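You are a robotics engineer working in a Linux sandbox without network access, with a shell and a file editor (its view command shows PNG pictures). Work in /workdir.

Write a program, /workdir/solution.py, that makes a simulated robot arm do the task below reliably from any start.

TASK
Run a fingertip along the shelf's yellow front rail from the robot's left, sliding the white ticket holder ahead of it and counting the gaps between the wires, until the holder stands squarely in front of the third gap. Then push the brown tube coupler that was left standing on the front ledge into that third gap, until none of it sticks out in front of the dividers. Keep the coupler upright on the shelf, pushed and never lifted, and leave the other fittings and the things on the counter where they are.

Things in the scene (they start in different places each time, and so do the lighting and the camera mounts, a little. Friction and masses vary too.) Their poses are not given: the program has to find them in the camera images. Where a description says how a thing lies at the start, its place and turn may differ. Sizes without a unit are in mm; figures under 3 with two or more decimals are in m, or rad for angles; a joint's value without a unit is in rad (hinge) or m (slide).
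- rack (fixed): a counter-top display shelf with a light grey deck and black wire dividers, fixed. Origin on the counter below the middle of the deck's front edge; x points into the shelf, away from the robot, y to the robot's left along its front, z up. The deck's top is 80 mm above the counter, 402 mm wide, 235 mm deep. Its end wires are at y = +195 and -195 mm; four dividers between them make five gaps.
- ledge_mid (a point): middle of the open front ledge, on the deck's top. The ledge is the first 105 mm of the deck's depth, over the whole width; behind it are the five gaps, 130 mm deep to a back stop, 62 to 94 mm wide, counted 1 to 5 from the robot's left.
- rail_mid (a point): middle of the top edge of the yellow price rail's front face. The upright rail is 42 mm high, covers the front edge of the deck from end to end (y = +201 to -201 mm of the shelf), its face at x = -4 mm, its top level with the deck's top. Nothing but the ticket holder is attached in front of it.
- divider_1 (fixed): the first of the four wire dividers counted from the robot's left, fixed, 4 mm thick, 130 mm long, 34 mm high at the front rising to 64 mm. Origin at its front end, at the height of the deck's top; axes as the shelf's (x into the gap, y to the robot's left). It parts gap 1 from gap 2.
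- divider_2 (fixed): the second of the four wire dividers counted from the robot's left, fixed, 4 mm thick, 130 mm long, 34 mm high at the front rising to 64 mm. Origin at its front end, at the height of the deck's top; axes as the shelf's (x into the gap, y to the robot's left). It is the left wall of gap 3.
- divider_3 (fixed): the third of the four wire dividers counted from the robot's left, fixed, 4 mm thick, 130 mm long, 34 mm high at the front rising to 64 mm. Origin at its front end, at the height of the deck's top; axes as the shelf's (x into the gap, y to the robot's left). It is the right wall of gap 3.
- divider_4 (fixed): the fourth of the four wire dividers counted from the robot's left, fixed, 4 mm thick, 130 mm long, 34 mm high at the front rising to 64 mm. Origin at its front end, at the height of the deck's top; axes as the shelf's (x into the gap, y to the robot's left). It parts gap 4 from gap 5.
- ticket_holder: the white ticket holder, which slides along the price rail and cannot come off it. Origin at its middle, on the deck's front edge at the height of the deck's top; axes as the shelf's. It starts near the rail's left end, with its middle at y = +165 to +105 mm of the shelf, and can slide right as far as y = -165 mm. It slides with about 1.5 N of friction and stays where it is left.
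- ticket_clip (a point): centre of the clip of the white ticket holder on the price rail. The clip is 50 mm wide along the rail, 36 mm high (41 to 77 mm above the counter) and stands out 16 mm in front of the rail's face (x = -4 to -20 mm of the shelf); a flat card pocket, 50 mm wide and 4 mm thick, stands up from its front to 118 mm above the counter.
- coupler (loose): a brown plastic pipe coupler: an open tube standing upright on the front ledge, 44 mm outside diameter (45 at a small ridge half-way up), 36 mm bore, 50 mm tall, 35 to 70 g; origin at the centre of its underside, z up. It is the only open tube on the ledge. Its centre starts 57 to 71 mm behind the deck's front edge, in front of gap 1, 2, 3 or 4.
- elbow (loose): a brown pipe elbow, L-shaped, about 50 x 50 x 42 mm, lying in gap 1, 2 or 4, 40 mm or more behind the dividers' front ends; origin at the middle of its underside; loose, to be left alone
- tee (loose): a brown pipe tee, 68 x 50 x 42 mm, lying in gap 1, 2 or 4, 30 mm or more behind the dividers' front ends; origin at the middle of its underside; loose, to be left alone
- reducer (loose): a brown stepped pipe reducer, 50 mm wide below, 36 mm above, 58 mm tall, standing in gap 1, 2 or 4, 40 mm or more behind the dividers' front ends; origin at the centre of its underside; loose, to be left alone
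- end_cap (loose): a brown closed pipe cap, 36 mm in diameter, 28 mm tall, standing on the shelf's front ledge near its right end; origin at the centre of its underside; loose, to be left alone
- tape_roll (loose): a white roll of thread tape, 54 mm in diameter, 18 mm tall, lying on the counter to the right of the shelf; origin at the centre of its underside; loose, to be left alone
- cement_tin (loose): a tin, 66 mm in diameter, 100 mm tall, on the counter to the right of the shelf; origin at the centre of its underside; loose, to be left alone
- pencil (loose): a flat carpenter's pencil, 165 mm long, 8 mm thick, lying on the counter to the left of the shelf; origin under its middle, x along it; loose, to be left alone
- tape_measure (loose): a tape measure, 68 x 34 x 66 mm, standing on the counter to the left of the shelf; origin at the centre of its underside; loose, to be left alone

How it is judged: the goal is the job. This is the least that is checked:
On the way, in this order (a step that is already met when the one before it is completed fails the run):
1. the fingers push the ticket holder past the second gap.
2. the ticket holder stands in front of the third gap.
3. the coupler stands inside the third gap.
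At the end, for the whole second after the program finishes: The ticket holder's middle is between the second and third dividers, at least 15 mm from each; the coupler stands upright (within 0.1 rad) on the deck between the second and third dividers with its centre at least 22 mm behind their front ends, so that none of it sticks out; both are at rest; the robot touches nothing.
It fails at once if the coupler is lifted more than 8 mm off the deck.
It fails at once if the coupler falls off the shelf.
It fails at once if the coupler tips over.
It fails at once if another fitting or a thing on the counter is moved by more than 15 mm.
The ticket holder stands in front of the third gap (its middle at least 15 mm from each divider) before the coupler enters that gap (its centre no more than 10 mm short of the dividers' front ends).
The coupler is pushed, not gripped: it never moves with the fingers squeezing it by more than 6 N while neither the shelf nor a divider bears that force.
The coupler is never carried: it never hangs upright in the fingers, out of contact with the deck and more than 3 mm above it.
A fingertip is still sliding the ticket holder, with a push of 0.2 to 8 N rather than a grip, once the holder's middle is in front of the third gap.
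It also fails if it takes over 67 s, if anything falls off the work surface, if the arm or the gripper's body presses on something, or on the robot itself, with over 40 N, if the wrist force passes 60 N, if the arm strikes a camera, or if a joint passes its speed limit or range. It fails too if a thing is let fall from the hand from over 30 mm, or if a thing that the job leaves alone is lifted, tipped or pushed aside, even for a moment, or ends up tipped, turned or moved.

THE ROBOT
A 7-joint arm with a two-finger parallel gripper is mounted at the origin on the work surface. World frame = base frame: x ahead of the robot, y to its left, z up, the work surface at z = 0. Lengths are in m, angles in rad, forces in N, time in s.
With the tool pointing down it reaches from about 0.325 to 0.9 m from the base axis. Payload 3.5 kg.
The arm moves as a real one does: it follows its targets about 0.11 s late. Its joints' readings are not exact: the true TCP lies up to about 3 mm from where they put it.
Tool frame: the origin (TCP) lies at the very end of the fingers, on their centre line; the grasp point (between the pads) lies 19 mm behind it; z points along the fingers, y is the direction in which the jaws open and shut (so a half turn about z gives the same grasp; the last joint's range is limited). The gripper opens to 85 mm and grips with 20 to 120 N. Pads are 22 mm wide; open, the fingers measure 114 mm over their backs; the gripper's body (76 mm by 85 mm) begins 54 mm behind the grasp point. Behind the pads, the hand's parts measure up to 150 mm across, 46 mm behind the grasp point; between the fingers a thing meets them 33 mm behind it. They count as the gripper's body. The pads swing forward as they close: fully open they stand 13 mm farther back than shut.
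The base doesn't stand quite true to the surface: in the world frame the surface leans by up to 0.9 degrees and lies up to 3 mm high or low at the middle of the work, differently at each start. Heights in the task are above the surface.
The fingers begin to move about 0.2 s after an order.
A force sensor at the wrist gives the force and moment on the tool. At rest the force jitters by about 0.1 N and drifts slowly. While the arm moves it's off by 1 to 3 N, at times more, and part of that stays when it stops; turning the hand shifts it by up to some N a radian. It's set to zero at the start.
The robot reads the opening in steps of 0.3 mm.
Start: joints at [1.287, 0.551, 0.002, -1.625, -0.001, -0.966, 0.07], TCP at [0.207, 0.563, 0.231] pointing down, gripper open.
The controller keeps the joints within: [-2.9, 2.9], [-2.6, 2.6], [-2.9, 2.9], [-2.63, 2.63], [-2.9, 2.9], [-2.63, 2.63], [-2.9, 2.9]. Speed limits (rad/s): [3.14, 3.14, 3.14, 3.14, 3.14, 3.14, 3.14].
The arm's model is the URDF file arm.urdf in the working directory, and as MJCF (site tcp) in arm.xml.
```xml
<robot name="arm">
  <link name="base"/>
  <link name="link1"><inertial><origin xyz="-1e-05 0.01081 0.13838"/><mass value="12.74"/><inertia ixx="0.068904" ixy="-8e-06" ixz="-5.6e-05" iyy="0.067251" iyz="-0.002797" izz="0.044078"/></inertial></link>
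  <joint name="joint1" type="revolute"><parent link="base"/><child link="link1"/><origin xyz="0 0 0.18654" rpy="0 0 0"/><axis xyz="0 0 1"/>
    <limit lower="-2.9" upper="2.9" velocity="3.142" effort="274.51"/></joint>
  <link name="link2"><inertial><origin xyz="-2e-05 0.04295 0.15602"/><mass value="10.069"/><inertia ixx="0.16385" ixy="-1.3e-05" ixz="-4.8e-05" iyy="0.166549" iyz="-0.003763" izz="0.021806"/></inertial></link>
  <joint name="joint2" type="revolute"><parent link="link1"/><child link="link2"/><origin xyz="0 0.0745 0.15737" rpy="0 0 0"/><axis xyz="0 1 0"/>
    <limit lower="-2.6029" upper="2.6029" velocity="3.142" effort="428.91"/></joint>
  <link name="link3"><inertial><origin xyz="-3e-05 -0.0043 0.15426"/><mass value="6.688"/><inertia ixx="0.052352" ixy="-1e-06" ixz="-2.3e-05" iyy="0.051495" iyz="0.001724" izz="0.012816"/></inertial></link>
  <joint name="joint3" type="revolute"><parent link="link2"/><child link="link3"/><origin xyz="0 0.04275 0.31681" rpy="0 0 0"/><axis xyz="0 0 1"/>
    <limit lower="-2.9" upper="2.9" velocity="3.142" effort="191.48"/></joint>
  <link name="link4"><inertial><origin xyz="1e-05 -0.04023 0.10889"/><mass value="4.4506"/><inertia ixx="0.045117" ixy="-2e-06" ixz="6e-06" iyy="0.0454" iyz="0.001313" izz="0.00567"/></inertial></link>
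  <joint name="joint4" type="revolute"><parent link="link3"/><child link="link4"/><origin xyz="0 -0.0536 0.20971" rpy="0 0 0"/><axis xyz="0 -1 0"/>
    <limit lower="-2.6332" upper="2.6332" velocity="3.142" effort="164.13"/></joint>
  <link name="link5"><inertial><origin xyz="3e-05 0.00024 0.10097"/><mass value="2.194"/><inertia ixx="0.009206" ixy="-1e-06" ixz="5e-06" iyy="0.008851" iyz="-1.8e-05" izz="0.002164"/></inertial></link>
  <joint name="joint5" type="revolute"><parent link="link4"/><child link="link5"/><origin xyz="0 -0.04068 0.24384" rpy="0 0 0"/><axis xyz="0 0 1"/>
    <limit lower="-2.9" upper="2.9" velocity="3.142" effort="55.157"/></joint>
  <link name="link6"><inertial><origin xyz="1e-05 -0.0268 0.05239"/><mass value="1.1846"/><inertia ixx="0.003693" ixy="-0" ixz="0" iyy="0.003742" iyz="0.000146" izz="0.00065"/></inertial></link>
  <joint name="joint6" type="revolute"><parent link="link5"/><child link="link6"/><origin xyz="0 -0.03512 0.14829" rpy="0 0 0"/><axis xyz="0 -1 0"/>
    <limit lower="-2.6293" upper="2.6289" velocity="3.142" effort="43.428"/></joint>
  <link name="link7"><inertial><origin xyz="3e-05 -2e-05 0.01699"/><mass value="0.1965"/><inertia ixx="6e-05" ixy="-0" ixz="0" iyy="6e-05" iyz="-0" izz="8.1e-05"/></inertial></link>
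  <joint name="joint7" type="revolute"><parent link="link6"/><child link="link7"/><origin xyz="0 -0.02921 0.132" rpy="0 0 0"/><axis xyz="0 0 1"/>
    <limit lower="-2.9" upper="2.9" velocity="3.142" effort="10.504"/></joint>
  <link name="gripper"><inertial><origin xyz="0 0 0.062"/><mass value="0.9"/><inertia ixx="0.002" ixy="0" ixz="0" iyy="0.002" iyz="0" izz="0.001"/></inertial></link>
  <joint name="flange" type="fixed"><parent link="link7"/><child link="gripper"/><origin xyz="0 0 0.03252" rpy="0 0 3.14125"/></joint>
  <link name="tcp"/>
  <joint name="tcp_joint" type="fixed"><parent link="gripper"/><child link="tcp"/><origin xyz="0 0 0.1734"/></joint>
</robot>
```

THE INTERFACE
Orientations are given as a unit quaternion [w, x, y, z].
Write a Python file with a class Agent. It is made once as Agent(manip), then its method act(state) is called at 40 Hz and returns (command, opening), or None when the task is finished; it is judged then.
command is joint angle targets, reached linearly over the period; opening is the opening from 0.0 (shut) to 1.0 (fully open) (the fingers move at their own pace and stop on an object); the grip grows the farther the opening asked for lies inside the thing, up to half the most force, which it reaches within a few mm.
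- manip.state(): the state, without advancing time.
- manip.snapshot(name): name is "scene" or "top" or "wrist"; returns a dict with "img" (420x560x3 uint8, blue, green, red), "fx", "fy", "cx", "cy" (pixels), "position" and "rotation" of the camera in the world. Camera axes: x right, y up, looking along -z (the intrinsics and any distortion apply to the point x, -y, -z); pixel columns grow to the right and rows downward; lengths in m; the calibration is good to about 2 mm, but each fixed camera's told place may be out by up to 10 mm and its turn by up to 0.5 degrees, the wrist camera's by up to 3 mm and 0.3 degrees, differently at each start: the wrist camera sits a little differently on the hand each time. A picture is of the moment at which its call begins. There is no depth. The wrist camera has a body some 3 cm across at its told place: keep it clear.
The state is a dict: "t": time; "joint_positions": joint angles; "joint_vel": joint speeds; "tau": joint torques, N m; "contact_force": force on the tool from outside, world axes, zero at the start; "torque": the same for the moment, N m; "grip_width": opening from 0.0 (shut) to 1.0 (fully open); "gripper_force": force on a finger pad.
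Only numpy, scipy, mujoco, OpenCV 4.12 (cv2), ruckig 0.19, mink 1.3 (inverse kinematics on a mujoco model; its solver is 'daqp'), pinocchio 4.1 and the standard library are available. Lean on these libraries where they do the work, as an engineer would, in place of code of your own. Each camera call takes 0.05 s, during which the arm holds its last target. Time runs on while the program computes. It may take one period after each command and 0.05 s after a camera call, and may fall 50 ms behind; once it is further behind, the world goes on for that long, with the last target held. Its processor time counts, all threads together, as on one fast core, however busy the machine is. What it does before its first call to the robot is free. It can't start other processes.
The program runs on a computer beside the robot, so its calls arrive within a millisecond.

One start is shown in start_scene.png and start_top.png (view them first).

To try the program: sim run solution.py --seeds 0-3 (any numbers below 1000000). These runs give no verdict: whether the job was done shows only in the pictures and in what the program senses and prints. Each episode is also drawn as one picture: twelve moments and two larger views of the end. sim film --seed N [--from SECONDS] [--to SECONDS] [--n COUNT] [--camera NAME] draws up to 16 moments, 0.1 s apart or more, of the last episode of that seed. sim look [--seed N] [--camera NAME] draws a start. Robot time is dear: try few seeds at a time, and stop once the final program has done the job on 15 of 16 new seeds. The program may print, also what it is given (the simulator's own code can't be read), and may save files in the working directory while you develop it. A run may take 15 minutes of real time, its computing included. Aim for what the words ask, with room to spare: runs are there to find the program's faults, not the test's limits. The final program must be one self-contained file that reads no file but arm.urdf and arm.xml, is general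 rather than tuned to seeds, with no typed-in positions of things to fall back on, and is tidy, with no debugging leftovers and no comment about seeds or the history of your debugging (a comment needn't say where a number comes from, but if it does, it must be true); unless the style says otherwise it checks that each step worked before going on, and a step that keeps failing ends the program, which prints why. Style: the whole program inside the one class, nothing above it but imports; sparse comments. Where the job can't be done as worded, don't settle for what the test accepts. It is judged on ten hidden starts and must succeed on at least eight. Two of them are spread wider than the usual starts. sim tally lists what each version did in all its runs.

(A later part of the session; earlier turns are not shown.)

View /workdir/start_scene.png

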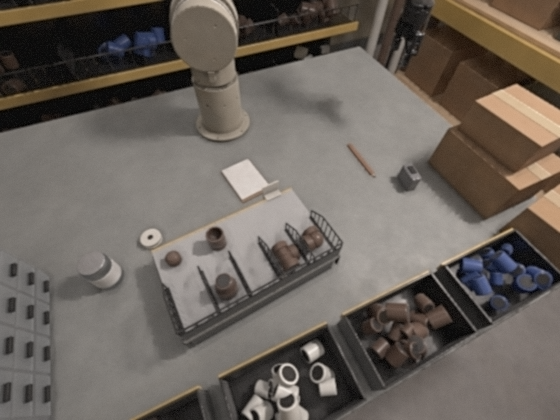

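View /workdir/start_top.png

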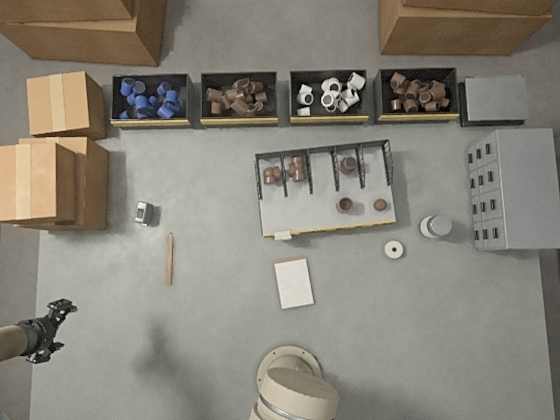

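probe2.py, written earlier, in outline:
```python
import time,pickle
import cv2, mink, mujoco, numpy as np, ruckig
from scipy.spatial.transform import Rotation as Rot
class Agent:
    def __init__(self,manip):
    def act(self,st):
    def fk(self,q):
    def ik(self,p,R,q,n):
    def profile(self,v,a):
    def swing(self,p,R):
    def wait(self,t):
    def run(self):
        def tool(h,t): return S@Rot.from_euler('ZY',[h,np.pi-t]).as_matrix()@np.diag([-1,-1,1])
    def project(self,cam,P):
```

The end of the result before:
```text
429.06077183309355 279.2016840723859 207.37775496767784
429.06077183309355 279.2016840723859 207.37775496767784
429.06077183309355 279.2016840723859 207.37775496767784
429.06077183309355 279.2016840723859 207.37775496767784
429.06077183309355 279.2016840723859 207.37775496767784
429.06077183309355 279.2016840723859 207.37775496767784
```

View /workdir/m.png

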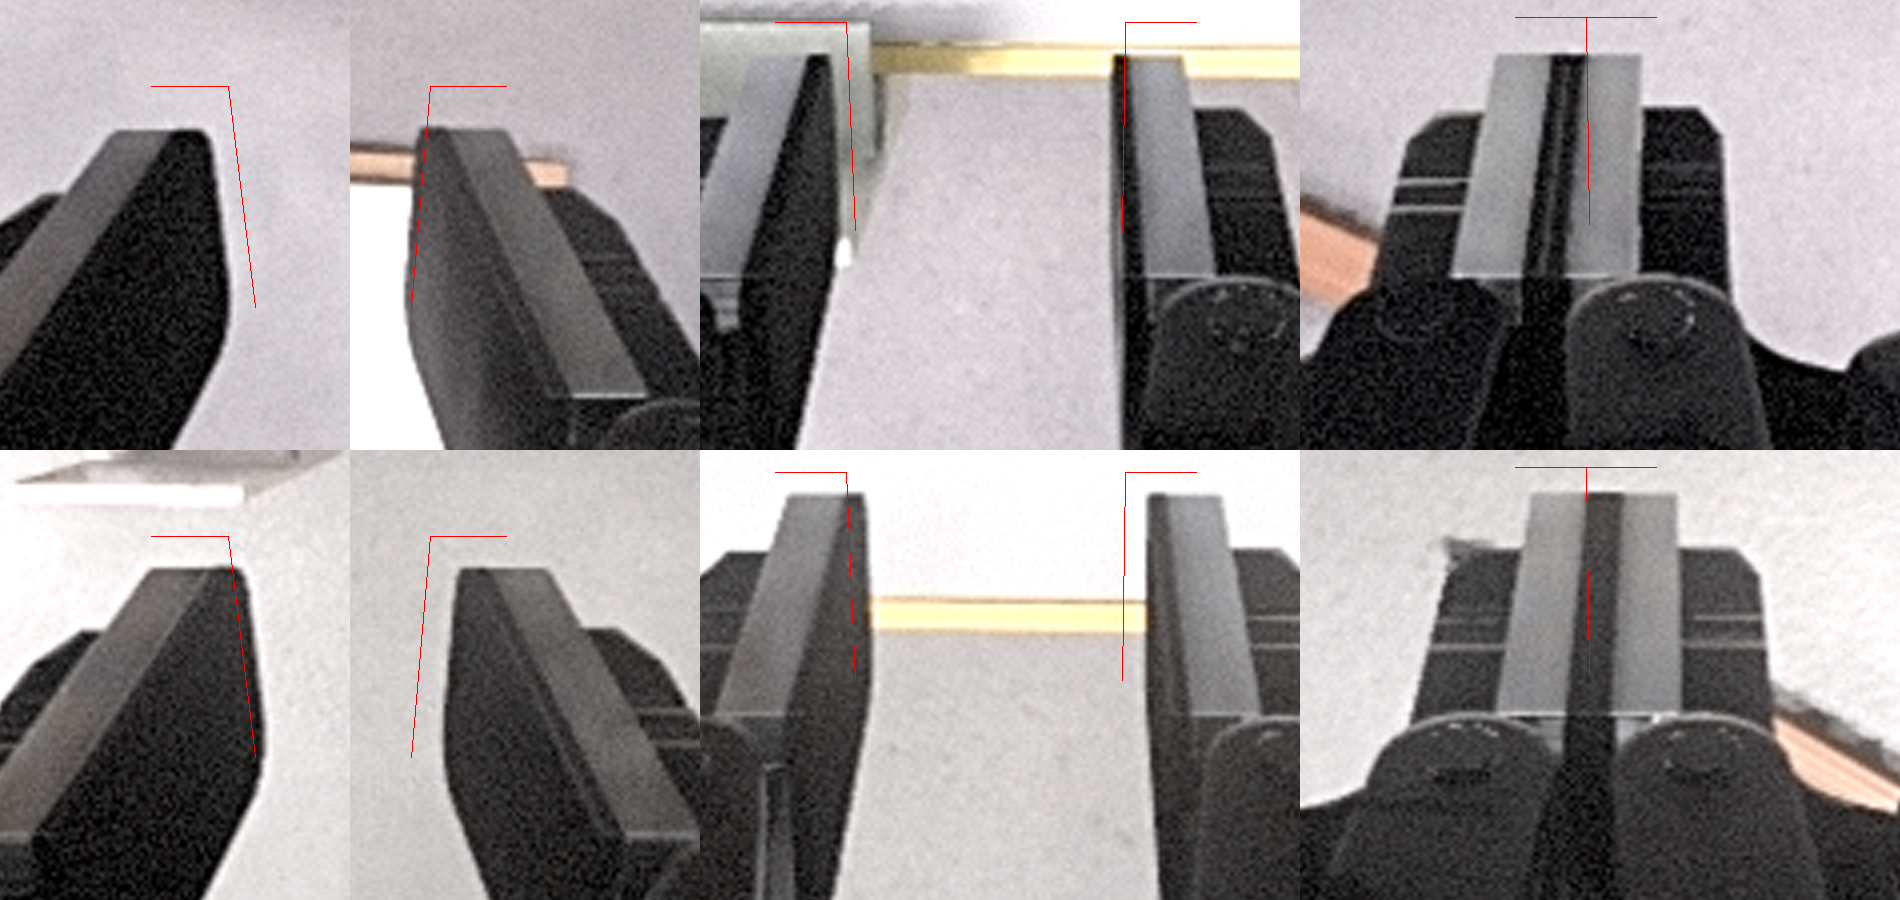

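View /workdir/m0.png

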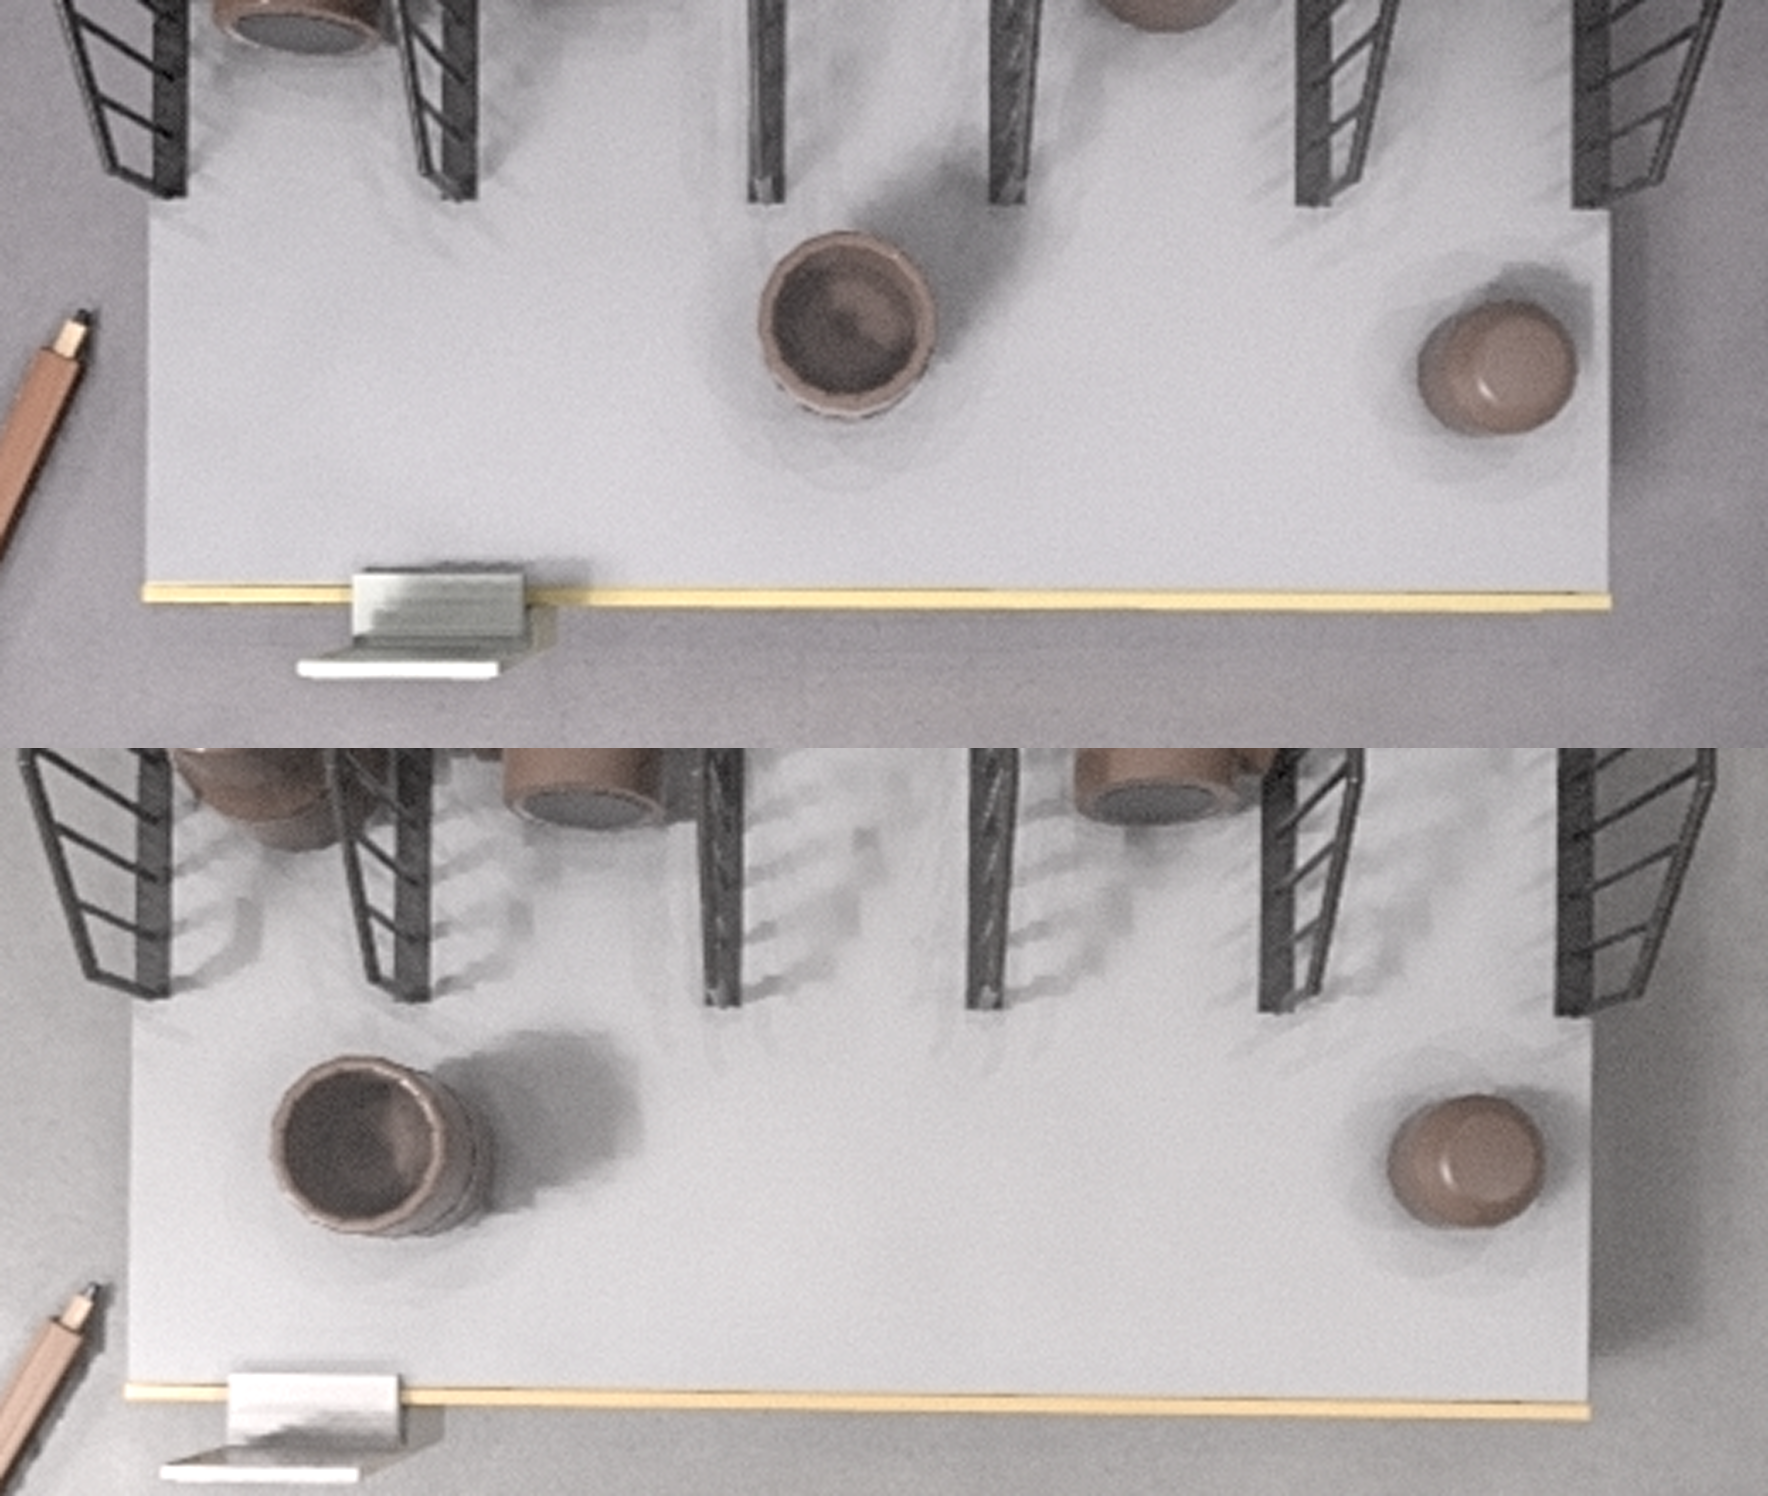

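```bash
cd /workdir; for s in $(seq 31 60); do sim look --seed $s --camera wrist; done > wl.txt; cat > t2.py <<'E'
from probe2 import *;import glob
from scipy.optimize import minimize
A=Agent(None)
L=pickle.load(open(sorted(glob.glob('d/s*.pkl'))[0],'rb'));c=L['v'][0];P,R=c['fk']
def calib(cam,P,R):
    g=cv2.GaussianBlur(np.log(cam['img'].mean(2).astype(np.float32)+15),(0,0),0.7)
    w,z,x,e=.0425,-.013,.011,.0005
    pts=[];nrm=[]
    for s in(-1,1):
        for t in np.linspace(-.008,.008,10):pts.append([t,s*w,z]);nrm.append([0,-s,0])
        for t in np.linspace(.001,.005,8):pts.append([x,s*(w+t),z]);nrm.append([1,0,0])
    pts=np.array(pts);nrm=np.array(nrm)*e
    def score(D):
        f=lambda p:cv2.remap(g,A.project(cam,(p-D[:,None])@R.T+P).astype(np.float32),None,cv2.INTER_LINEAR)
        return np.sqrt(np.clip(f(pts+nrm)-f(pts-nrm),0,None)).mean(1)
    best=np.zeros(3)
    for span,n in((.007,21),(.001,11)):
        a=np.linspace(-span,span,n);D=best+np.stack(np.meshgrid(a,a,a),-1).reshape(-1,3)
        s=score(D);best=D[s.argmax()]
    return best,s.max()
if __name__=='__main__':
  o=[]
  for l in open('wl.txt'):
    c['img']=cv2.imread(l.split()[-1]);t=time.process_time();b,s=calib(c,P,R);o.append(b*1e3);print((b*1e3).round(1),round(s,2),round(time.process_time()-t,2))
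  print(np.mean(o,0),np.std(o,0))
E
python3 t2.py
```

```text
[ 0.2 -2.8  1.7] 1.1 0.21
[ 1.2 -0.4  3. ] 1.02 0.08
[-1.  -0.7  1. ] 1.15 0.08
[3.5 0.3 1.9] 0.98 0.08
[ 3.7 -1.2 -0.2] 0.98 0.1
[ 1.4 -1.9  0.2] 1.03 0.09
[ 3.   0.2 -0.9] 0.79 0.08
[ 3.  -1.2  2.6] 0.84 0.08
[ 0.7 -2.1  1.4] 1.01 0.09
[ 2.3  1.4 -0.7] 0.8 0.09
[ 0.  -0.7  3.7] 1.14 0.09
[1.9 0.5 1.8] 0.84 0.09
[-0.5 -0.7  2.1] 1.16 0.1
[1.9 1.  3.7] 0.91 0.09
[ 3.3 -0.5  0.9] 1.06 0.08
[-0.2 -0.5  1.6] 0.94 0.08
[ 0.7 -0.3 -0.5] 0.91 0.08
[-0.7  1.1  0.4] 0.93 0.09
[ 0.3 -1.7  2. ] 0.81 0.08
[ 1.6 -2.1  1.9] 1.0 0.08
[ 1.1  0.2 -0.9] 0.82 0.08
[ 3.7 -0.5 -0.4] 1.03 0.09
[ 1.1 -0.2  0.1] 0.89 0.08
[ 1.8  0.9 -0.4] 1.03 0.09
[0.  0.  3.3] 1.13 0.09
[-0.2 -1.6  0.4] 0.9 0.09
[-0.2 -0.5  3.7] 1.03 0.08
[0.4 0.4 1.3] 0.85 0.08
[0.5 0.  1.1] 0.92 0.08
[-0.5 -2.4  1. ] 1.06 0.09
[ 1.13333333 -0.53333333  1.22666667] [1.38740365 1.06687498 1.38634612]
```

```bash
cd /workdir; cat > solution.py <<'E'
import cv2
import mink
import mujoco
import numpy as np
import ruckig
from scipy.ndimage import uniform_filter1d
from scipy.signal import find_peaks
from scipy.spatial.transform import Rotation
from scipy.stats import siegelslopes


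class Agent:
    """Slides the ticket holder to the third gap, then pushes the coupler into that gap.

    Shelf frame: origin at the middle of the deck's front edge, on the deck's top;
    x into the shelf, y to the robot's left, z up.
    """

    class Failure(Exception):
        pass

    class Blocked(Failure):
        pass

    DT = 0.025
    TRIES = 3

    DECK_HEIGHT, DECK_WIDTH, DECK_DEPTH = 0.080, 0.402, 0.235
    LEDGE_DEPTH, WIRE_SPAN, FOOT_WIDTH, RAIL_THICKNESS = 0.105, 0.390, 0.010, 0.004
    HOLDER_WIDTH = 0.050
    COUPLER_RADIUS, BORE_RADIUS, COUPLER_HEIGHT = 0.022, 0.018, 0.050
    CAP_RADIUS, CAP_HEIGHT = 0.018, 0.028
    STROKE, PAD_HALF_WIDTH, FINGER_THICKNESS = 0.085, 0.011, 0.0145

    HOVER, PUSH_HEIGHT, RAIL_HEIGHT = 0.075, 0.011, -0.018
    FAST, CAREFUL, PUSH_SPEED = 0.35, 0.06, 0.05
    FORCE_LIMIT = 12.0
    # Ways to cradle the coupler, as (opening, tilt, stand-off); later ones need less room.
    CRADLES = ((0.22, 0.26, 0.007), (0.30, 0.16, 0.005), (0.37, 0.10, 0.004))

    def __init__(self, manip):
        self.manip = manip
        self.arm = mink.Configuration(mujoco.MjModel.from_xml_path("arm.xml"))
        self.reach = mink.FrameTask("tcp", "site", position_cost=10.0, orientation_cost=3.0)
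        self.posture = mink.PostureTask(self.arm.model, cost=[0, 0, 0.03, 0, 0.03, 0, 0])
        self.posture.set_target(np.zeros(7))
        self.limits = [mink.ConfigurationLimit(self.arm.model, min_distance_from_limits=0.02)]
        self.opening = 1.0
        self.job = self.run()

    def act(self, state):
        self.state = state
        try:
            return next(self.job), self.opening
        except StopIteration:
            print("Done: holder in front of gap 3, coupler inside it.")
        except self.Failure as why:
            print(f"Stopped: {why}")
        return None

    # The job

    def run(self):
        self.q = np.array(self.state["joint_positions"])
        position, axes = self.forward(self.q)
        yaw, pitch, roll = Rotation.from_matrix(axes * [1, -1, -1]).as_euler("ZYX")
        self.pose = np.r_[position, yaw, -pitch, roll]
        self.calibrate_wrist_camera()
        self.find_shelf()
        yield from self.look(first=True)
        yield from self.attempt("slide the holder to the third gap",
                                self.slide_holder, self.holder_placed)
        yield from self.attempt("line the coupler up with the third gap",
                                self.line_up_coupler, self.coupler_lined_up)
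        yield from self.attempt("push the coupler into the third gap",
                                self.push_coupler_in, self.coupler_inside)
        if not self.holder_placed():
            raise self.Failure("the holder no longer stands in front of the third gap")

    def attempt(self, what, step, done):
        for _ in range(self.TRIES):
            if done():
                return
            try:
                yield from step()
            except self.Blocked as why:
                print(f"While trying to {what}: {why}")
            yield from self.rise()
            yield from self.look()
        if not done():
            raise self.Failure(f"could not {what} in {self.TRIES} tries")

    def holder_placed(self):
        return abs(self.holder - self.gap_middle) < 0.005

    def coupler_lined_up(self):
        return abs(self.coupler[1] - self.gap_middle) < 0.004

    def coupler_inside(self):
        x, y = self.coupler
        return (x - self.COUPLER_RADIUS > self.LEDGE_DEPTH + 0.005
                and self.wires[3] < y < self.wires[2])

    def slide_holder(self):
        # The fingertips lead and the hand leans off the shelf, so only the tips meet the clip.
        side = np.sign(self.gap_middle - self.holder)
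        tilt = 0.38
        angles = (side * np.pi / 2, tilt, side * 0.10)
        x = -(self.RAIL_THICKNESS + self.FINGER_THICKNESS + 0.002)
        behind = self.HOLDER_WIDTH / 2 + self.PAD_HALF_WIDTH * np.cos(tilt)
        self.opening = 0.0
        yield from self.stroke(np.array([x, self.holder - side * (behind + 0.012)]),
                               np.array([x, self.gap_middle - side * behind]),
                               self.RAIL_HEIGHT, angles)

    def line_up_coupler(self):
        goal = np.array([self.coupler[0], self.gap_middle])
        yield from self.push_coupler(goal)

    def push_coupler_in(self):
        goal = np.array([self.LEDGE_DEPTH + self.COUPLER_RADIUS + 0.014, self.gap_middle])
        yield from self.push_coupler(goal)

    def push_coupler(self, goal):
        # The jaws, far narrower than the tube, form a notch that keeps it on course.
        ahead = (goal - self.coupler) / np.linalg.norm(goal - self.coupler)
        across = np.array([-ahead[1], ahead[0]])
        for opening, tilt, stand_off in self.CRADLES:
            half = opening * self.STROKE / 2
            behind = (np.sqrt(self.COUPLER_RADIUS ** 2 - half ** 2)
                      + self.PAD_HALF_WIDTH * np.cos(tilt))
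            start = self.coupler - (behind + stand_off) * ahead
            heel = self.PAD_HALF_WIDTH + (self.CAP_HEIGHT - self.PUSH_HEIGHT) * np.tan(tilt)
            cap = np.array([(self.cap - start) @ ahead, abs((self.cap - start) @ across)])
            nearest = np.clip(cap, [-heel, half], [0, half + self.FINGER_THICKNESS])
            if np.linalg.norm(cap - nearest) > self.CAP_RADIUS + stand_off:
                break
        else:
            raise self.Failure("no room for the fingers between the coupler and the end cap")
        self.opening = opening
        yield from self.stroke(start, goal - behind * ahead, self.PUSH_HEIGHT,
                               (np.arctan2(ahead[1], ahead[0]), tilt, 0.0))

    def stroke(self, start, end, height, angles):
        back = end + 0.008 * (start - end) / np.linalg.norm(start - end)
        yield from self.move([*start, self.HOVER], angles, self.FAST)
        yield from self.hold(0.2)
        yield from self.move([*start, height], angles, self.CAREFUL, guarded=True)
        yield from self.move([*end, height], angles, self.PUSH_SPEED, guarded=True)
        yield from self.hold(0.25)
        yield from self.move([*back, height], angles, self.CAREFUL)

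    def look(self, first=False):
        self.opening = 1.0
        for shift in (0.0, 0.02, -0.02):
            yield from self.move([0.035 + shift, shift, 0.24], (0.0, 0.21, 0.0), self.FAST)
            yield from self.hold(0.4)
            view = self.wrist_view()
            try:
                if first:
                    self.fit_shelf(view)
                    self.cap = self.find_cap(view)
                self.holder = self.find_holder(view)
                self.coupler = self.find_coupler(view)
                return
            except self.Failure as why:
                failure = why
        raise failure

    # Motion. A pose is (x, y, z, heading, tilt, lean) of the fingertips in the world.

    def forward(self, q):
        self.arm.update(np.array(q))
        tcp = self.arm.get_transform_frame_to_world("tcp", "site")
        return tcp.translation(), tcp.rotation().as_matrix()

    def command(self, pose):
        axes = Rotation.from_euler("ZYX", pose[3:] * [1, -1, 1]).as_matrix() * [1, -1, -1]
        self.reach.set_target(
            mink.SE3.from_rotation_and_translation(mink.SO3.from_matrix(axes), pose[:3]))
        self.arm.update(self.q)
        for _ in range(2):
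            change = mink.solve_ik(self.arm, [self.reach, self.posture], 1.0, "daqp",
                                   damping=0.02, limits=self.limits)
            self.arm.integrate_inplace(change, 1.0)
        if (np.linalg.norm(self.reach.compute_error(self.arm)[:3]) > 0.002
                or np.abs(self.arm.q - self.q).max() > 2.5 * self.DT):
            raise self.Failure("the arm cannot follow the path")
        self.pose, self.q = pose, self.arm.q
        return self.q

    def hold(self, seconds):
        for _ in range(round(seconds / self.DT)):
            yield self.q

    def move(self, point, angles, speed, guarded=False):
        heading, tilt, lean = angles
        goal = np.r_[self.to_world(point), self.yaw + heading, tilt, lean]
        yield from self.travel(goal, speed, guarded)

    def rise(self):
        goal = self.pose.copy()
        goal[2] = self.origin[2] + self.HOVER
        yield from self.travel(goal, self.FAST / 2)

    def travel(self, goal, speed, guarded=False):
        start, change = self.pose, goal - self.pose
        length = max(np.linalg.norm(change[:3]), 0.25 * np.linalg.norm(change[3:]), 1e-4)
        plan, path = ruckig.InputParameter(1), ruckig.Trajectory(1)
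        plan.current_position, plan.target_position = [0.0], [length]
        plan.max_velocity, plan.max_acceleration, plan.max_jerk = [speed], [0.8], [5.0]
        ruckig.Ruckig(1).calculate(plan, path)
        rest_force = np.array(self.state["contact_force"])
        for t in np.arange(self.DT, path.duration + self.DT, self.DT):
            done = path.at_time(min(t, path.duration))[0][0]
            yield self.command(start + change * done / length)
            force = np.linalg.norm(self.state["contact_force"] - rest_force)
            if guarded and force > self.FORCE_LIMIT:
                yield from self.travel(start + change * max(done - 0.015, 0) / length, self.FAST)
                raise self.Blocked(f"the fingers met {force:.0f} N")

    # Camera geometry

    def to_world(self, points):
        return np.asarray(points) @ Rotation.from_euler("z", self.yaw).as_matrix().T + self.origin

    def to_shelf(self, point):
        return Rotation.from_euler("z", -self.yaw).apply(point - self.origin)

    def snapshot(self, name):
        view = dict(self.manip.snapshot(name))
        view["axes"] = Rotation.from_quat(np.roll(view["rotation"], -1)).as_matrix()
        blue, green, red = cv2.split(view["img"].astype(np.float32) + 10)
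        view["light"] = np.log((blue + green + red) / 3)
        view["yellow"] = np.maximum(green - blue - np.abs(red - green) / 2, 0)
        view["brown"] = np.log(red / green)
        return view

    def wrist_view(self):
        view = self.snapshot("wrist")
        axes = self.forward(self.state["joint_positions"])[1]
        view["position"] = view["position"] + axes @ self.mount_error
        return view

    @staticmethod
    def sample(view, channel, points):
        """Values of an image channel at a 2-D array of world points."""
        x, y, z = np.moveaxis((points - view["position"]) @ view["axes"], -1, 0)
        pixels = np.dstack([view["cx"] - view["fx"] * x / z, view["cy"] + view["fy"] * y / z])
        return cv2.remap(view[channel], pixels.astype(np.float32), None, cv2.INTER_LINEAR,
                         borderMode=cv2.BORDER_REPLICATE)

    @staticmethod
    def grid(*axes):
        return np.stack(np.meshgrid(*axes, indexing="ij"), -1)

    def plan_view(self, view, channel, xs, ys, z=0.0):
        """The image laid out on a level plane of the shelf frame; rows are x, columns y."""
        return self.sample(view, channel, self.to_world(self.grid(xs, ys, [z])[:, :, 0]))

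    def calibrate_wrist_camera(self):
        """Finds the camera's offset on the hand from the outline of the open pads."""
        view = self.snapshot("wrist")
        position, axes = self.forward(self.q)
        half, front, tip = self.STROKE / 2, 0.010, -0.014
        inner = self.grid(np.linspace(-0.008, 0.008, 10), [-half, half], [tip]).reshape(-1, 3)
        spans = half + np.linspace(0.001, 0.005, 8)
        outer = self.grid([front], np.r_[-spans, spans], [tip]).reshape(-1, 3)
        edge = np.vstack([inner, outer])
        normal = 0.0005 * np.vstack([inner * [0, -1 / half, 0], outer * [1 / front, 0, 0]])
        self.mount_error = np.zeros(3)
        for steps in (np.linspace(-0.005, 0.005, 17), np.linspace(-0.001, 0.001, 11)):
            errors = self.mount_error + self.grid(steps, steps, steps).reshape(-1, 3)
            off_pad, on_pad = (
                self.sample(view, "light", (points - errors[:, None]) @ axes.T + position)
                for points in (edge + normal, edge - normal))
            score = np.sqrt(np.maximum(off_pad - on_pad, 0)).mean(1)
            self.mount_error = errors[score.argmax()]
        if score.max() < 0.4:
            print("The pads' outline is unclear; using the wrist camera's told place.")
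            self.mount_error = np.zeros(3)

    # Perception

    def find_shelf(self):
        """Rough shelf pose from above: a yellow line, a light deck, then a dark back stop."""
        view, step = self.snapshot("top"), 0.003
        points = self.grid(np.arange(0.15, 0.95, step), np.arange(-0.6, 0.6, step),
                           [self.DECK_HEIGHT])[:, :, 0]
        flat = np.dstack([self.sample(view, channel, points) for channel in ("yellow", "light")])
        rows, columns = flat.shape[:2]
        width = round(self.DECK_WIDTH / step)

        def behind(image, distance):
            return np.roll(image, -round(distance / step), 0)

        found = []
        for degrees in range(-36, 37):
            turn = cv2.getRotationMatrix2D((columns / 2, rows / 2), degrees, 1)
            yellow, light = cv2.split(cv2.warpAffine(
                flat, turn, (columns, rows), flags=cv2.INTER_LINEAR | cv2.WARP_INVERSE_MAP,
                borderMode=cv2.BORDER_REPLICATE))
            line = yellow - np.maximum(behind(yellow, 0.012), behind(yellow, -0.018))
            rail = cv2.blur(np.clip(line / 15, 0, 1), (width, 1))
            light = cv2.blur(light, (width, 7))
            deck = behind(light, 0.03) - behind(light, self.DECK_DEPTH + 0.01)
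            _, score, _, pixel = cv2.minMaxLoc(rail * np.clip(2 * deck, 0, 1))
            found.append((score, degrees, *(turn @ [*pixel, 1])))
        score, degrees, column, row = max(found)
        if score < 0.25:
            raise self.Failure("the shelf is not to be seen from above")
        self.origin = points[0, 0] + [row * step, column * step, 0]
        self.yaw = np.radians(degrees)

    def fit_shelf(self, view):
        """Refines the shelf frame on the rail and the end wires, and counts off the third gap."""
        for _ in range(2):
            offset, slope = self.find_rail(view)
            self.origin = self.to_world([offset, 0, 0])
            self.yaw -= np.arctan(slope)
            wires = self.find_wires(view)
            middle = self.to_world([0, (wires[0] + wires[-1]) / 2, 0])
            scale = self.WIRE_SPAN / (wires[0] - wires[-1])
            if abs(scale - 1) > 0.04:
                raise self.Failure("the end wires are not the shelf's width apart")
            self.origin = view["position"] + scale * (middle - view["position"])
        self.wires = self.find_wires(view)
        self.gap_middle = (self.wires[2] + self.wires[3]) / 2

    def find_rail(self, view):
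        xs, ys = np.arange(-0.04, 0.04, 0.00025), np.arange(-0.18, 0.18, 0.003)
        yellow = self.plan_view(view, "yellow", xs, ys)
        peak = uniform_filter1d(yellow, 12, axis=0)
        seen = peak.max(0) > 0.5 * np.percentile(peak.max(0), 75)
        near = np.abs(xs[:, None] - xs[peak.argmax(0)]) < self.RAIL_THICKNESS
        weight = (yellow * near)[:, seen]
        if peak.max() < 10 or seen.mean() < 0.5:
            raise self.Failure("the yellow rail is not in view")
        slope, offset = siegelslopes(xs @ weight / weight.sum(0), ys[seen])
        return offset + self.RAIL_THICKNESS / 2, slope

    def find_wires(self, view):
        """The y of the six wires from the left, by the edge of each foot that faces the camera."""
        step = 0.00025
        ys = np.arange(0.235, -0.235, -step)
        band = self.plan_view(view, "light", self.LEDGE_DEPTH + np.arange(0.005, 0.025, 0.001), ys)
        light = band.mean(0)
        facing = np.where(ys > self.to_shelf(view["position"])[1], 1, -1)

        def mean_at(offset, width):
            index = np.arange(len(ys)) + facing * round(offset / step)
            return uniform_filter1d(light, round(width / step) | 1).take(index, mode="clip")

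        edge = self.FOOT_WIDTH / 2
        foot = np.maximum(mean_at(0, self.FOOT_WIDTH), mean_at(edge - 0.001, 0.002))
        score = (mean_at(edge + 0.001, 0.002) - (foot + mean_at(edge - 0.001, 0.002)) / 2)
        peaks, _ = find_peaks(score, height=0.15, distance=0.045 / step)
        wires = ys[np.sort(peaks[np.argsort(score[peaks])[-6:]])]
        gaps = -np.diff(wires)
        if len(wires) < 6 or gaps.min() < 0.052 or gaps.max() > 0.108:
            raise self.Failure("could not count five gaps between the wires")
        return wires

    def find_holder(self, view):
        """The holder's y, from the stretch of the rail's top that it hides."""
        step = 0.00025
        ys = np.arange(-self.DECK_WIDTH / 2, self.DECK_WIDTH / 2, step)
        yellow = self.plan_view(view, "yellow", np.linspace(-0.004, 0, 9), ys, 0.001).mean(0)
        hidden = 1 - np.clip(2.5 * yellow / np.median(yellow) - 0.75, 0, 1)
        cover = uniform_filter1d(hidden, round(self.HOLDER_WIDTH / step), mode="constant")
        if cover.max() < 0.75:
            raise self.Failure("the ticket holder is not to be seen on the rail")
        return ys[cover > cover.max() - 0.05].mean()

    def find_cap(self, view):
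        """The rightmost brown thing on the ledge."""
        xs, ys = np.arange(0.005, self.LEDGE_DEPTH, 0.001), np.arange(-0.2, 0.2, 0.001)
        brown = cv2.blur(self.plan_view(view, "brown", xs, ys, self.CAP_HEIGHT / 2), (3, 3))
        mask = (brown > np.median(brown) + 0.09).astype(np.uint8)
        _, _, stats, centres = cv2.connectedComponentsWithStats(mask)
        centres = centres[1:][stats[1:, cv2.CC_STAT_AREA] > 500]
        if len(centres) < 2:
            raise self.Failure("the end cap and the coupler are not both to be seen on the ledge")
        return np.array([xs[0], ys[0]]) + 0.001 * centres[centres[:, 0].argmin(), ::-1]

    def find_coupler(self, view):
        """The centre of the coupler's open rim, on the ledge or in the third gap."""
        turn = np.linspace(0, 2 * np.pi, 40, endpoint=False)
        circle = np.c_[np.cos(turn), np.sin(turn), 0 * turn]

        def rim_score(centres, margin):
            def step(channel, radius):
                inside, outside = (
                    self.sample(view, channel, self.to_world(centres[:, None] + r * circle))
                    for r in (radius - margin, radius + margin))
                return outside - inside

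            bore = np.abs(step("light", self.BORE_RADIUS))
            wall = np.maximum(-step("brown", self.COUPLER_RADIUS), 0)
            shade = np.maximum(step("light", self.COUPLER_RADIUS), 0)
            return np.sqrt(bore).mean(1) * (np.sqrt(wall) + np.sqrt(shade) / 2).mean(1)

        top = [self.COUPLER_HEIGHT]
        centres = self.grid(np.arange(0.025, 0.19, 0.002), np.arange(-0.19, 0.19, 0.002), top)
        x, y, _ = np.moveaxis(centres, -1, 0)
        centres = centres[((x < self.LEDGE_DEPTH) | ((self.wires[3] < y) & (y < self.wires[2])))
                          & (np.hypot(x - self.cap[0], y - self.cap[1]) > 0.03)]
        best = centres[rim_score(centres, 0.0018).argmax()]
        steps = np.linspace(-0.003, 0.003, 25)
        centres = best + self.grid(steps, steps, [0]).reshape(-1, 3)
        score = rim_score(centres, 0.0008)
        self.dbg = score.max()
        if score.max() < 0.1:
            raise self.Failure("the coupler is not to be seen standing upright")
        return centres[score.argmax(), :2]
E
cat > t3.py <<'E'
from solution import *
import pickle,glob,time
np.set_printoptions(precision=1,suppress=True)
class M:
    def snapshot(s,n): return s.d[n]
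for f in sorted(glob.glob('d/s*.pkl')):
    L=pickle.load(open(f,'rb'));m=M();A=Agent(m);m.d=dict(top=L['top'],wrist=L['v'][0]);A.state=L['v'][0]['st'];A.q=A.state['joint_positions']
    t=time.process_time()
    A.calibrate_wrist_camera();A.find_shelf();print(A.mount_error*1e3,A.origin*1e3,A.yaw)
    v=A.wrist_view();A.fit_shelf(v);A.cap=A.find_cap(v);print(A.origin*1e3,A.yaw,A.wires*1e3,A.cap*1e3,A.find_holder(v)*1e3,A.find_coupler(v)*1e3,A.dbg,time.process_time()-t)
    T=[]
    for c in L['v']:
        m.d['wrist']=c;A.state=c['st'];v=A.wrist_view()
        try: print(A.find_coupler(v)*1e3,A.dbg)
        except Exception as e: print(e,A.dbg)
        xs=np.arange(.15,-.03,-.0005);ys=np.arange(.22,-.22,-.0005)
        im=cv2.convertScaleAbs(A.plan_view(v,'img',xs,ys),alpha=1.5)
        px=lambda x,y:(round((.22-y)/.0005),round((.15-x)/.0005))
        for w in A.wires: cv2.rectangle(im,px(.105,w+.005),px(.13,w-.005),(0,0,255))
        cv2.rectangle(im,px(0,.201),px(-.004,-.201),(0,0,255));T.append(im)
    cv2.imwrite(f'm{f[-7:-4]}.png',np.vstack([np.hstack(T[i:i+2]) for i in (0,2,4)]));cv2.imwrite('m.png',np.vstack([np.hstack(T[i:i+2]) for i in (0,2,4)]))
E
python3 t3.py
```

View /workdir/m.png

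```text
[1.9 1.3 1.3] [411.4 110.5  80. ] 0.19198621771937624
[423.1  95.3  79.7] 0.18614576085501466 [ 195.   115.5   31.   -34.8 -118.8 -195. ] [  60.6 -165.6] 119.37500000000027 [68.5  8.8] 0.22873598 1.26489823
[68.5  8.8] 0.22873598
[68.8  8.8] 0.28798744
[69.   9.3] 0.31918547
the coupler is not to be seen standing upright 0.03886715
[68.5  8.5] 0.2456692
[69.3  8.8] 0.23989365
[ 0.8 -1.9  1.1] [481.7  30.8  80. ] 0.12217304763960307
Traceback (most recent call last):
  File "/workdir/t3.py", line 10, in <module>
    v=A.wrist_view();A.fit_shelf(v);A.cap=A.find_cap(v);print(A.origin*1e3,A.yaw,A.wires*1e3,A.cap*1e3,A.find_holder(v)*1e3,A.find_coupler(v)*1e3,A.dbg,time.process_time()-t)
                                          ~~~~~~~~~~^^^
  File "/workdir/solution.py", line 383, in find_cap
    raise self.Failure("the end cap and the coupler are not both to be seen on the ledge")
solution.Agent.Failure: the end cap and the coupler are not both to be seen on the ledge
```

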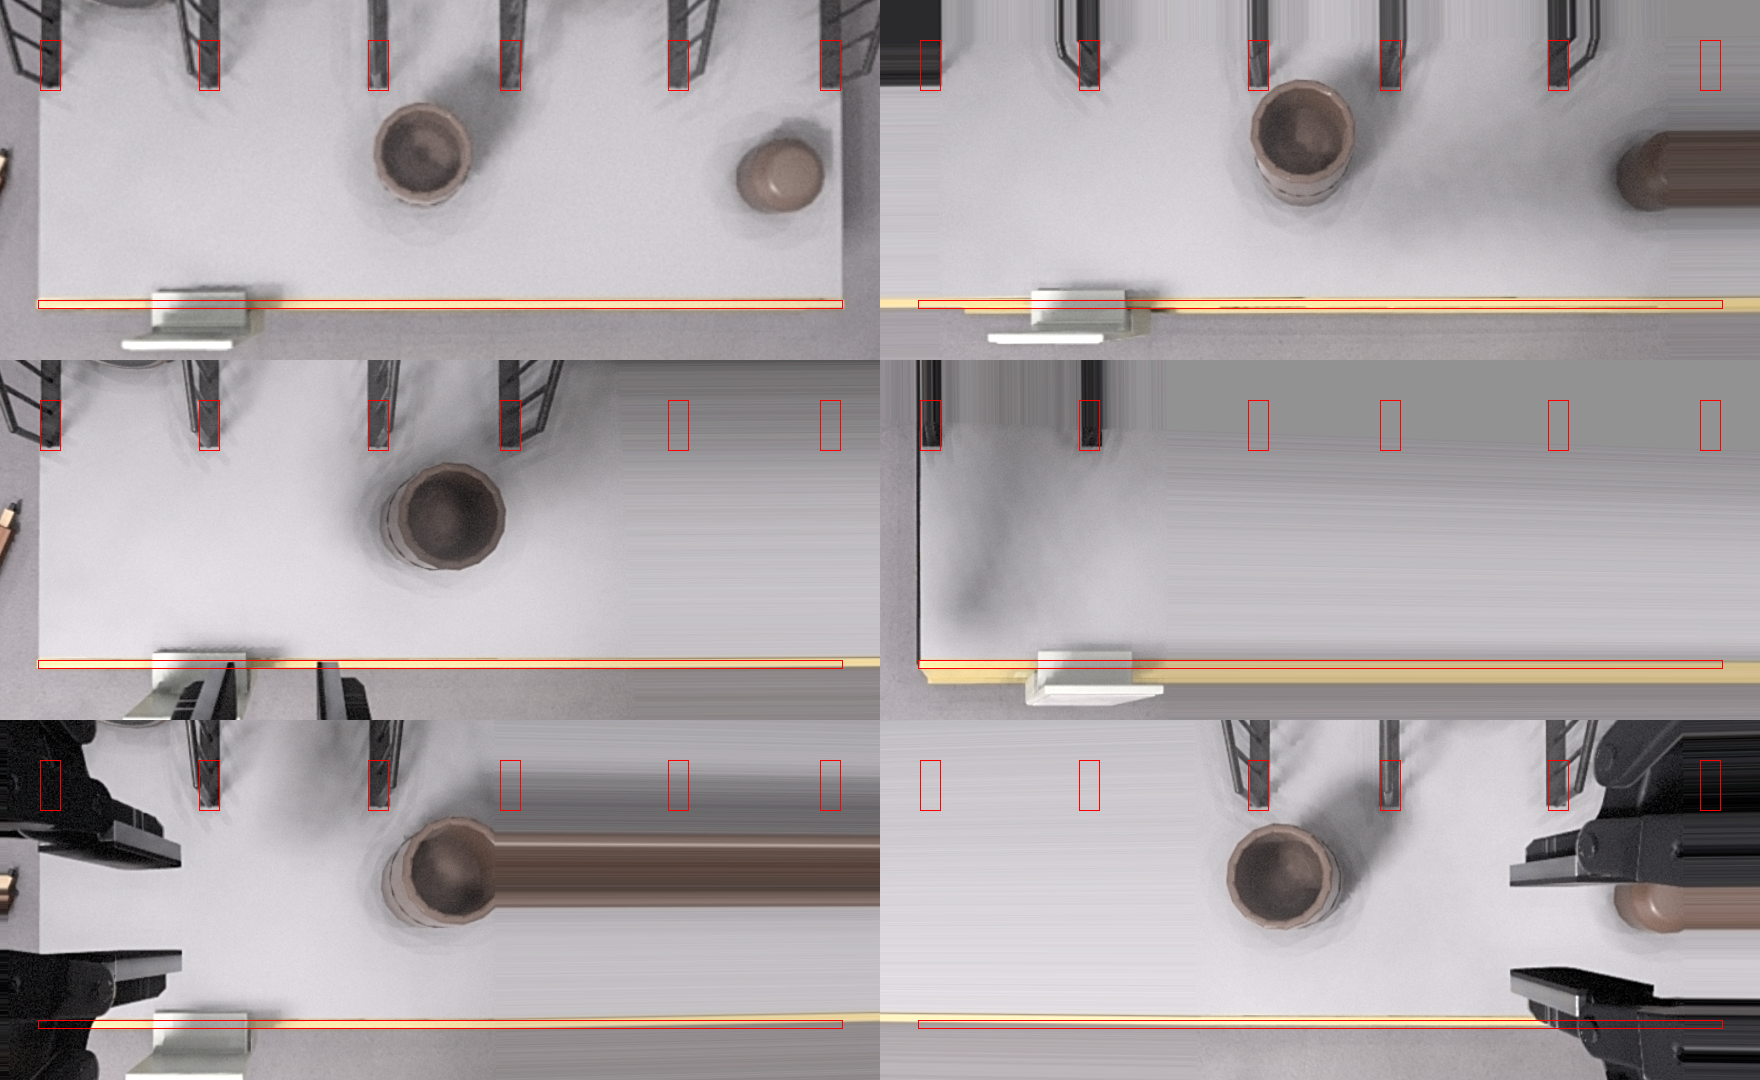

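```bash
cd /workdir; python3 - <<'E'
s=open('solution.py').read()
a=s.index('    def find_cap');b=s.index('    def find_coupler')
s=s[:a]+'''    def find_cap(self, view):
        """The brownest patch on the ledge other than the coupler."""
        xs, ys = np.arange(0.005, self.LEDGE_DEPTH, 0.001), np.arange(-0.2, 0.2, 0.001)
        brown = self.plan_view(view, "brown", xs, ys, self.CAP_HEIGHT / 2)
        brown = np.clip((brown - np.median(brown)) / 0.1, 0, 1)
        disc = cv2.getStructuringElement(cv2.MORPH_ELLIPSE, (37, 37)).astype(np.float32)
        score = cv2.filter2D(brown, -1, disc / disc.sum(), borderType=cv2.BORDER_CONSTANT)
        points = self.grid(xs, ys)
        score[np.linalg.norm(points - self.coupler, axis=2) < 0.045] = 0
        self.dbgcap = score.max()
        if score.max() < 0.4:
            raise self.Failure("the end cap is not to be seen on the ledge")
        return points[score > 0.95 * score.max()].mean(0)

'''+s[b:]
s=s.replace('''                    self.cap = self.find_cap(view)
''','').replace('''                self.coupler = self.find_coupler(view)
''','''                self.coupler = self.find_coupler(view)
                if first:
                    self.cap = self.find_cap(view)
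''')
s=s.replace('''centres[((x < self.LEDGE_DEPTH) | ((self.wires[3] < y) & (y < self.wires[2])))
                          & (np.hypot(x - self.cap[0], y - self.cap[1]) > 0.03)]
        best = centres[rim_score(centres, 0.0018).argmax()]''','''centres[(x < self.LEDGE_DEPTH) | ((self.wires[3] < y) & (y < self.wires[2]))]
        sc = rim_score(centres, 0.0018)
        best = centres[sc.argmax()]
        self.dbg2 = (sc.max(), sc[np.linalg.norm(centres-best,axis=1)>0.012].max())''')
s=s.replace("np.arange(0.025, 0.19, 0.002), np.arange(-0.19, 0.19, 0.002)","np.arange(0.03, 0.19, 0.0025), np.arange(-0.19, 0.19, 0.0025)")
open('solution.py','w').write(s)
E
sed -i 's/A.cap=A.find_cap(v)/A.coupler=A.find_coupler(v);A.cap=A.find_cap(v)/; s/A.dbg,time/A.dbg,A.dbg2,A.dbgcap,time/' t3.py; python3 t3.py
cat > mk.py <<'E'
import sys
base=open('solution.py').read().replace('class Agent:','class Base:')
dev='''
import pickle,time
np.set_printoptions(precision=1,suppress=True)
class Dev(Base):
    def __init__(s,m):
        super().__init__(m);s.log=[];s.tag=f'{time.time():.3f}';s.tr=[]
    def snapshot(s,n):
        v=super().snapshot(n);s.log.append((n,{k:x for k,x in v.items() if k not in('light','yellow','brown')},s.state));return v
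    def look(s,first=False):
        yield from super().look(first)
        if first:print('origin',s.origin*1e3,'yaw %.1f'%np.degrees(s.yaw),'mount',s.mount_error*1e3,'wires',s.wires*1e3,'cap',s.cap*1e3)
        print('t %.1f'%s.state['t'],'holder err %.1f'%((s.holder-s.gap_middle)*1e3),'coupler',(s.coupler-[0,s.gap_middle])*1e3,[round(float(x),2) for x in (getattr(s,'dbg',0),*getattr(s,'dbg2',()),getattr(s,'dbgcap',0))])
    def travel(s,goal,speed,guarded=False):
        f0=np.array(s.state['contact_force']);mx=0
        for q in super().travel(goal,speed,guarded):
            mx=max(mx,np.linalg.norm(s.state['contact_force']-f0));yield q
        if guarded:print('   F %.1f'%mx,end='')
    def act(s,st):
        r=super().act(st);s.tr.append(st['joint_positions'])
        if r is None:
            print('q4 min %.2f'%np.min(s.tr,0)[3],s.tag);pickle.dump(s.log,open(f'd/r{s.tag}.pkl','wb'))
        return r
'''
open('dev.py','w').write(base+dev+'class Agent(Dev): pass\n')
open('touch.py','w').write(base+dev+'''
class Agent(Dev):
    def touch(s,p,d,ang):
        p=np.array(p,float);d=np.array(d,float)
        yield from s.move([p[0],p[1],s.HOVER],ang,.35);yield from s.move(p,ang,.08,True);yield from s.hold(.4)
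        f0=np.array(s.state['contact_force']);st=s.pose.copy();dw=s.to_world(d)-s.origin
        for k in range(140):
            yield s.command(st+np.r_[dw*k*.0001,0,0,0])
            if (f0-s.state['contact_force'])@dw>3:break
        print('touch',d,k,s.to_shelf(s.forward(s.state['joint_positions'])[0])*1e3)
        yield from s.travel(st,.05);yield from s.rise()
    def attempt(s,what,step,done):
        if 'holder' in what:
            s.opening=0
            y=s.coupler[1]
            for yy in (.16 if y<.08 else .04,-.115 if y>-.04 else 0.02):
                yield from s.touch([.04,yy,.007],[0,0,-1],(0,0,0))
            for yy in (.03,-.05):
                yield from s.touch([-.024,yy,s.RAIL_HEIGHT],[1,0,0],(-np.pi/2,.38,-.1))
        yield from super().attempt(what,step,done)
''')
E
python3 mk.py; python3 -c "
from scipy.spatial.transform import Rotation as R;import numpy as np
print((R.from_euler('ZYX',[-np.pi/2,-.38,-.1]).as_matrix()*[1,-1,-1]).round(2))"
```

```text
[1.9 1.3 1.3] [411.4 110.5  80. ] 0.19198621771937624
[423.1  95.3  79.7] 0.18614576085501466 [ 195.   115.5   31.   -34.8 -118.8 -195. ] [  60.7 -164.9] 119.37500000000027 [68.5  8.8] 0.22873598 (np.float32(0.27085483), np.float32(0.1326093)) 0.9629209 1.2076749910000002
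[68.5  8.8] 0.22873598
[68.8  8.8] 0.28798744
[69.   9.3] 0.31918547
the coupler is not to be seen standing upright 0.052802183
[68.5  8.5] 0.2456692
[69.3  8.8] 0.23989365
[ 0.8 -1.9  1.1] [481.7  30.8  80. ] 0.12217304763960307
[475.   21.5  80. ] 0.10910077690632133 [ 195.   124.    38.7  -33.3 -113.5 -195. ] [  65.2 -161.3] 149.5000000000003 [ 63.5 121. ] 0.24898365 (np.float32(0.24943973), np.float32(0.12289782)) 0.97146904 1.5474785330000005
[ 63.5 121. ] 0.24898365
[ 63.3 120.8] 0.29627022
[ 63.5 121.8] 0.32375678
[ 61.5 121. ] 0.32391793
[ 62.3 121. ] 0.23185325
the coupler is not to be seen standing upright 0.09162261
[[ 0.   -1.   -0.1 ]
 [-0.93  0.04 -0.37]
 [ 0.37  0.09 -0.92]]
```

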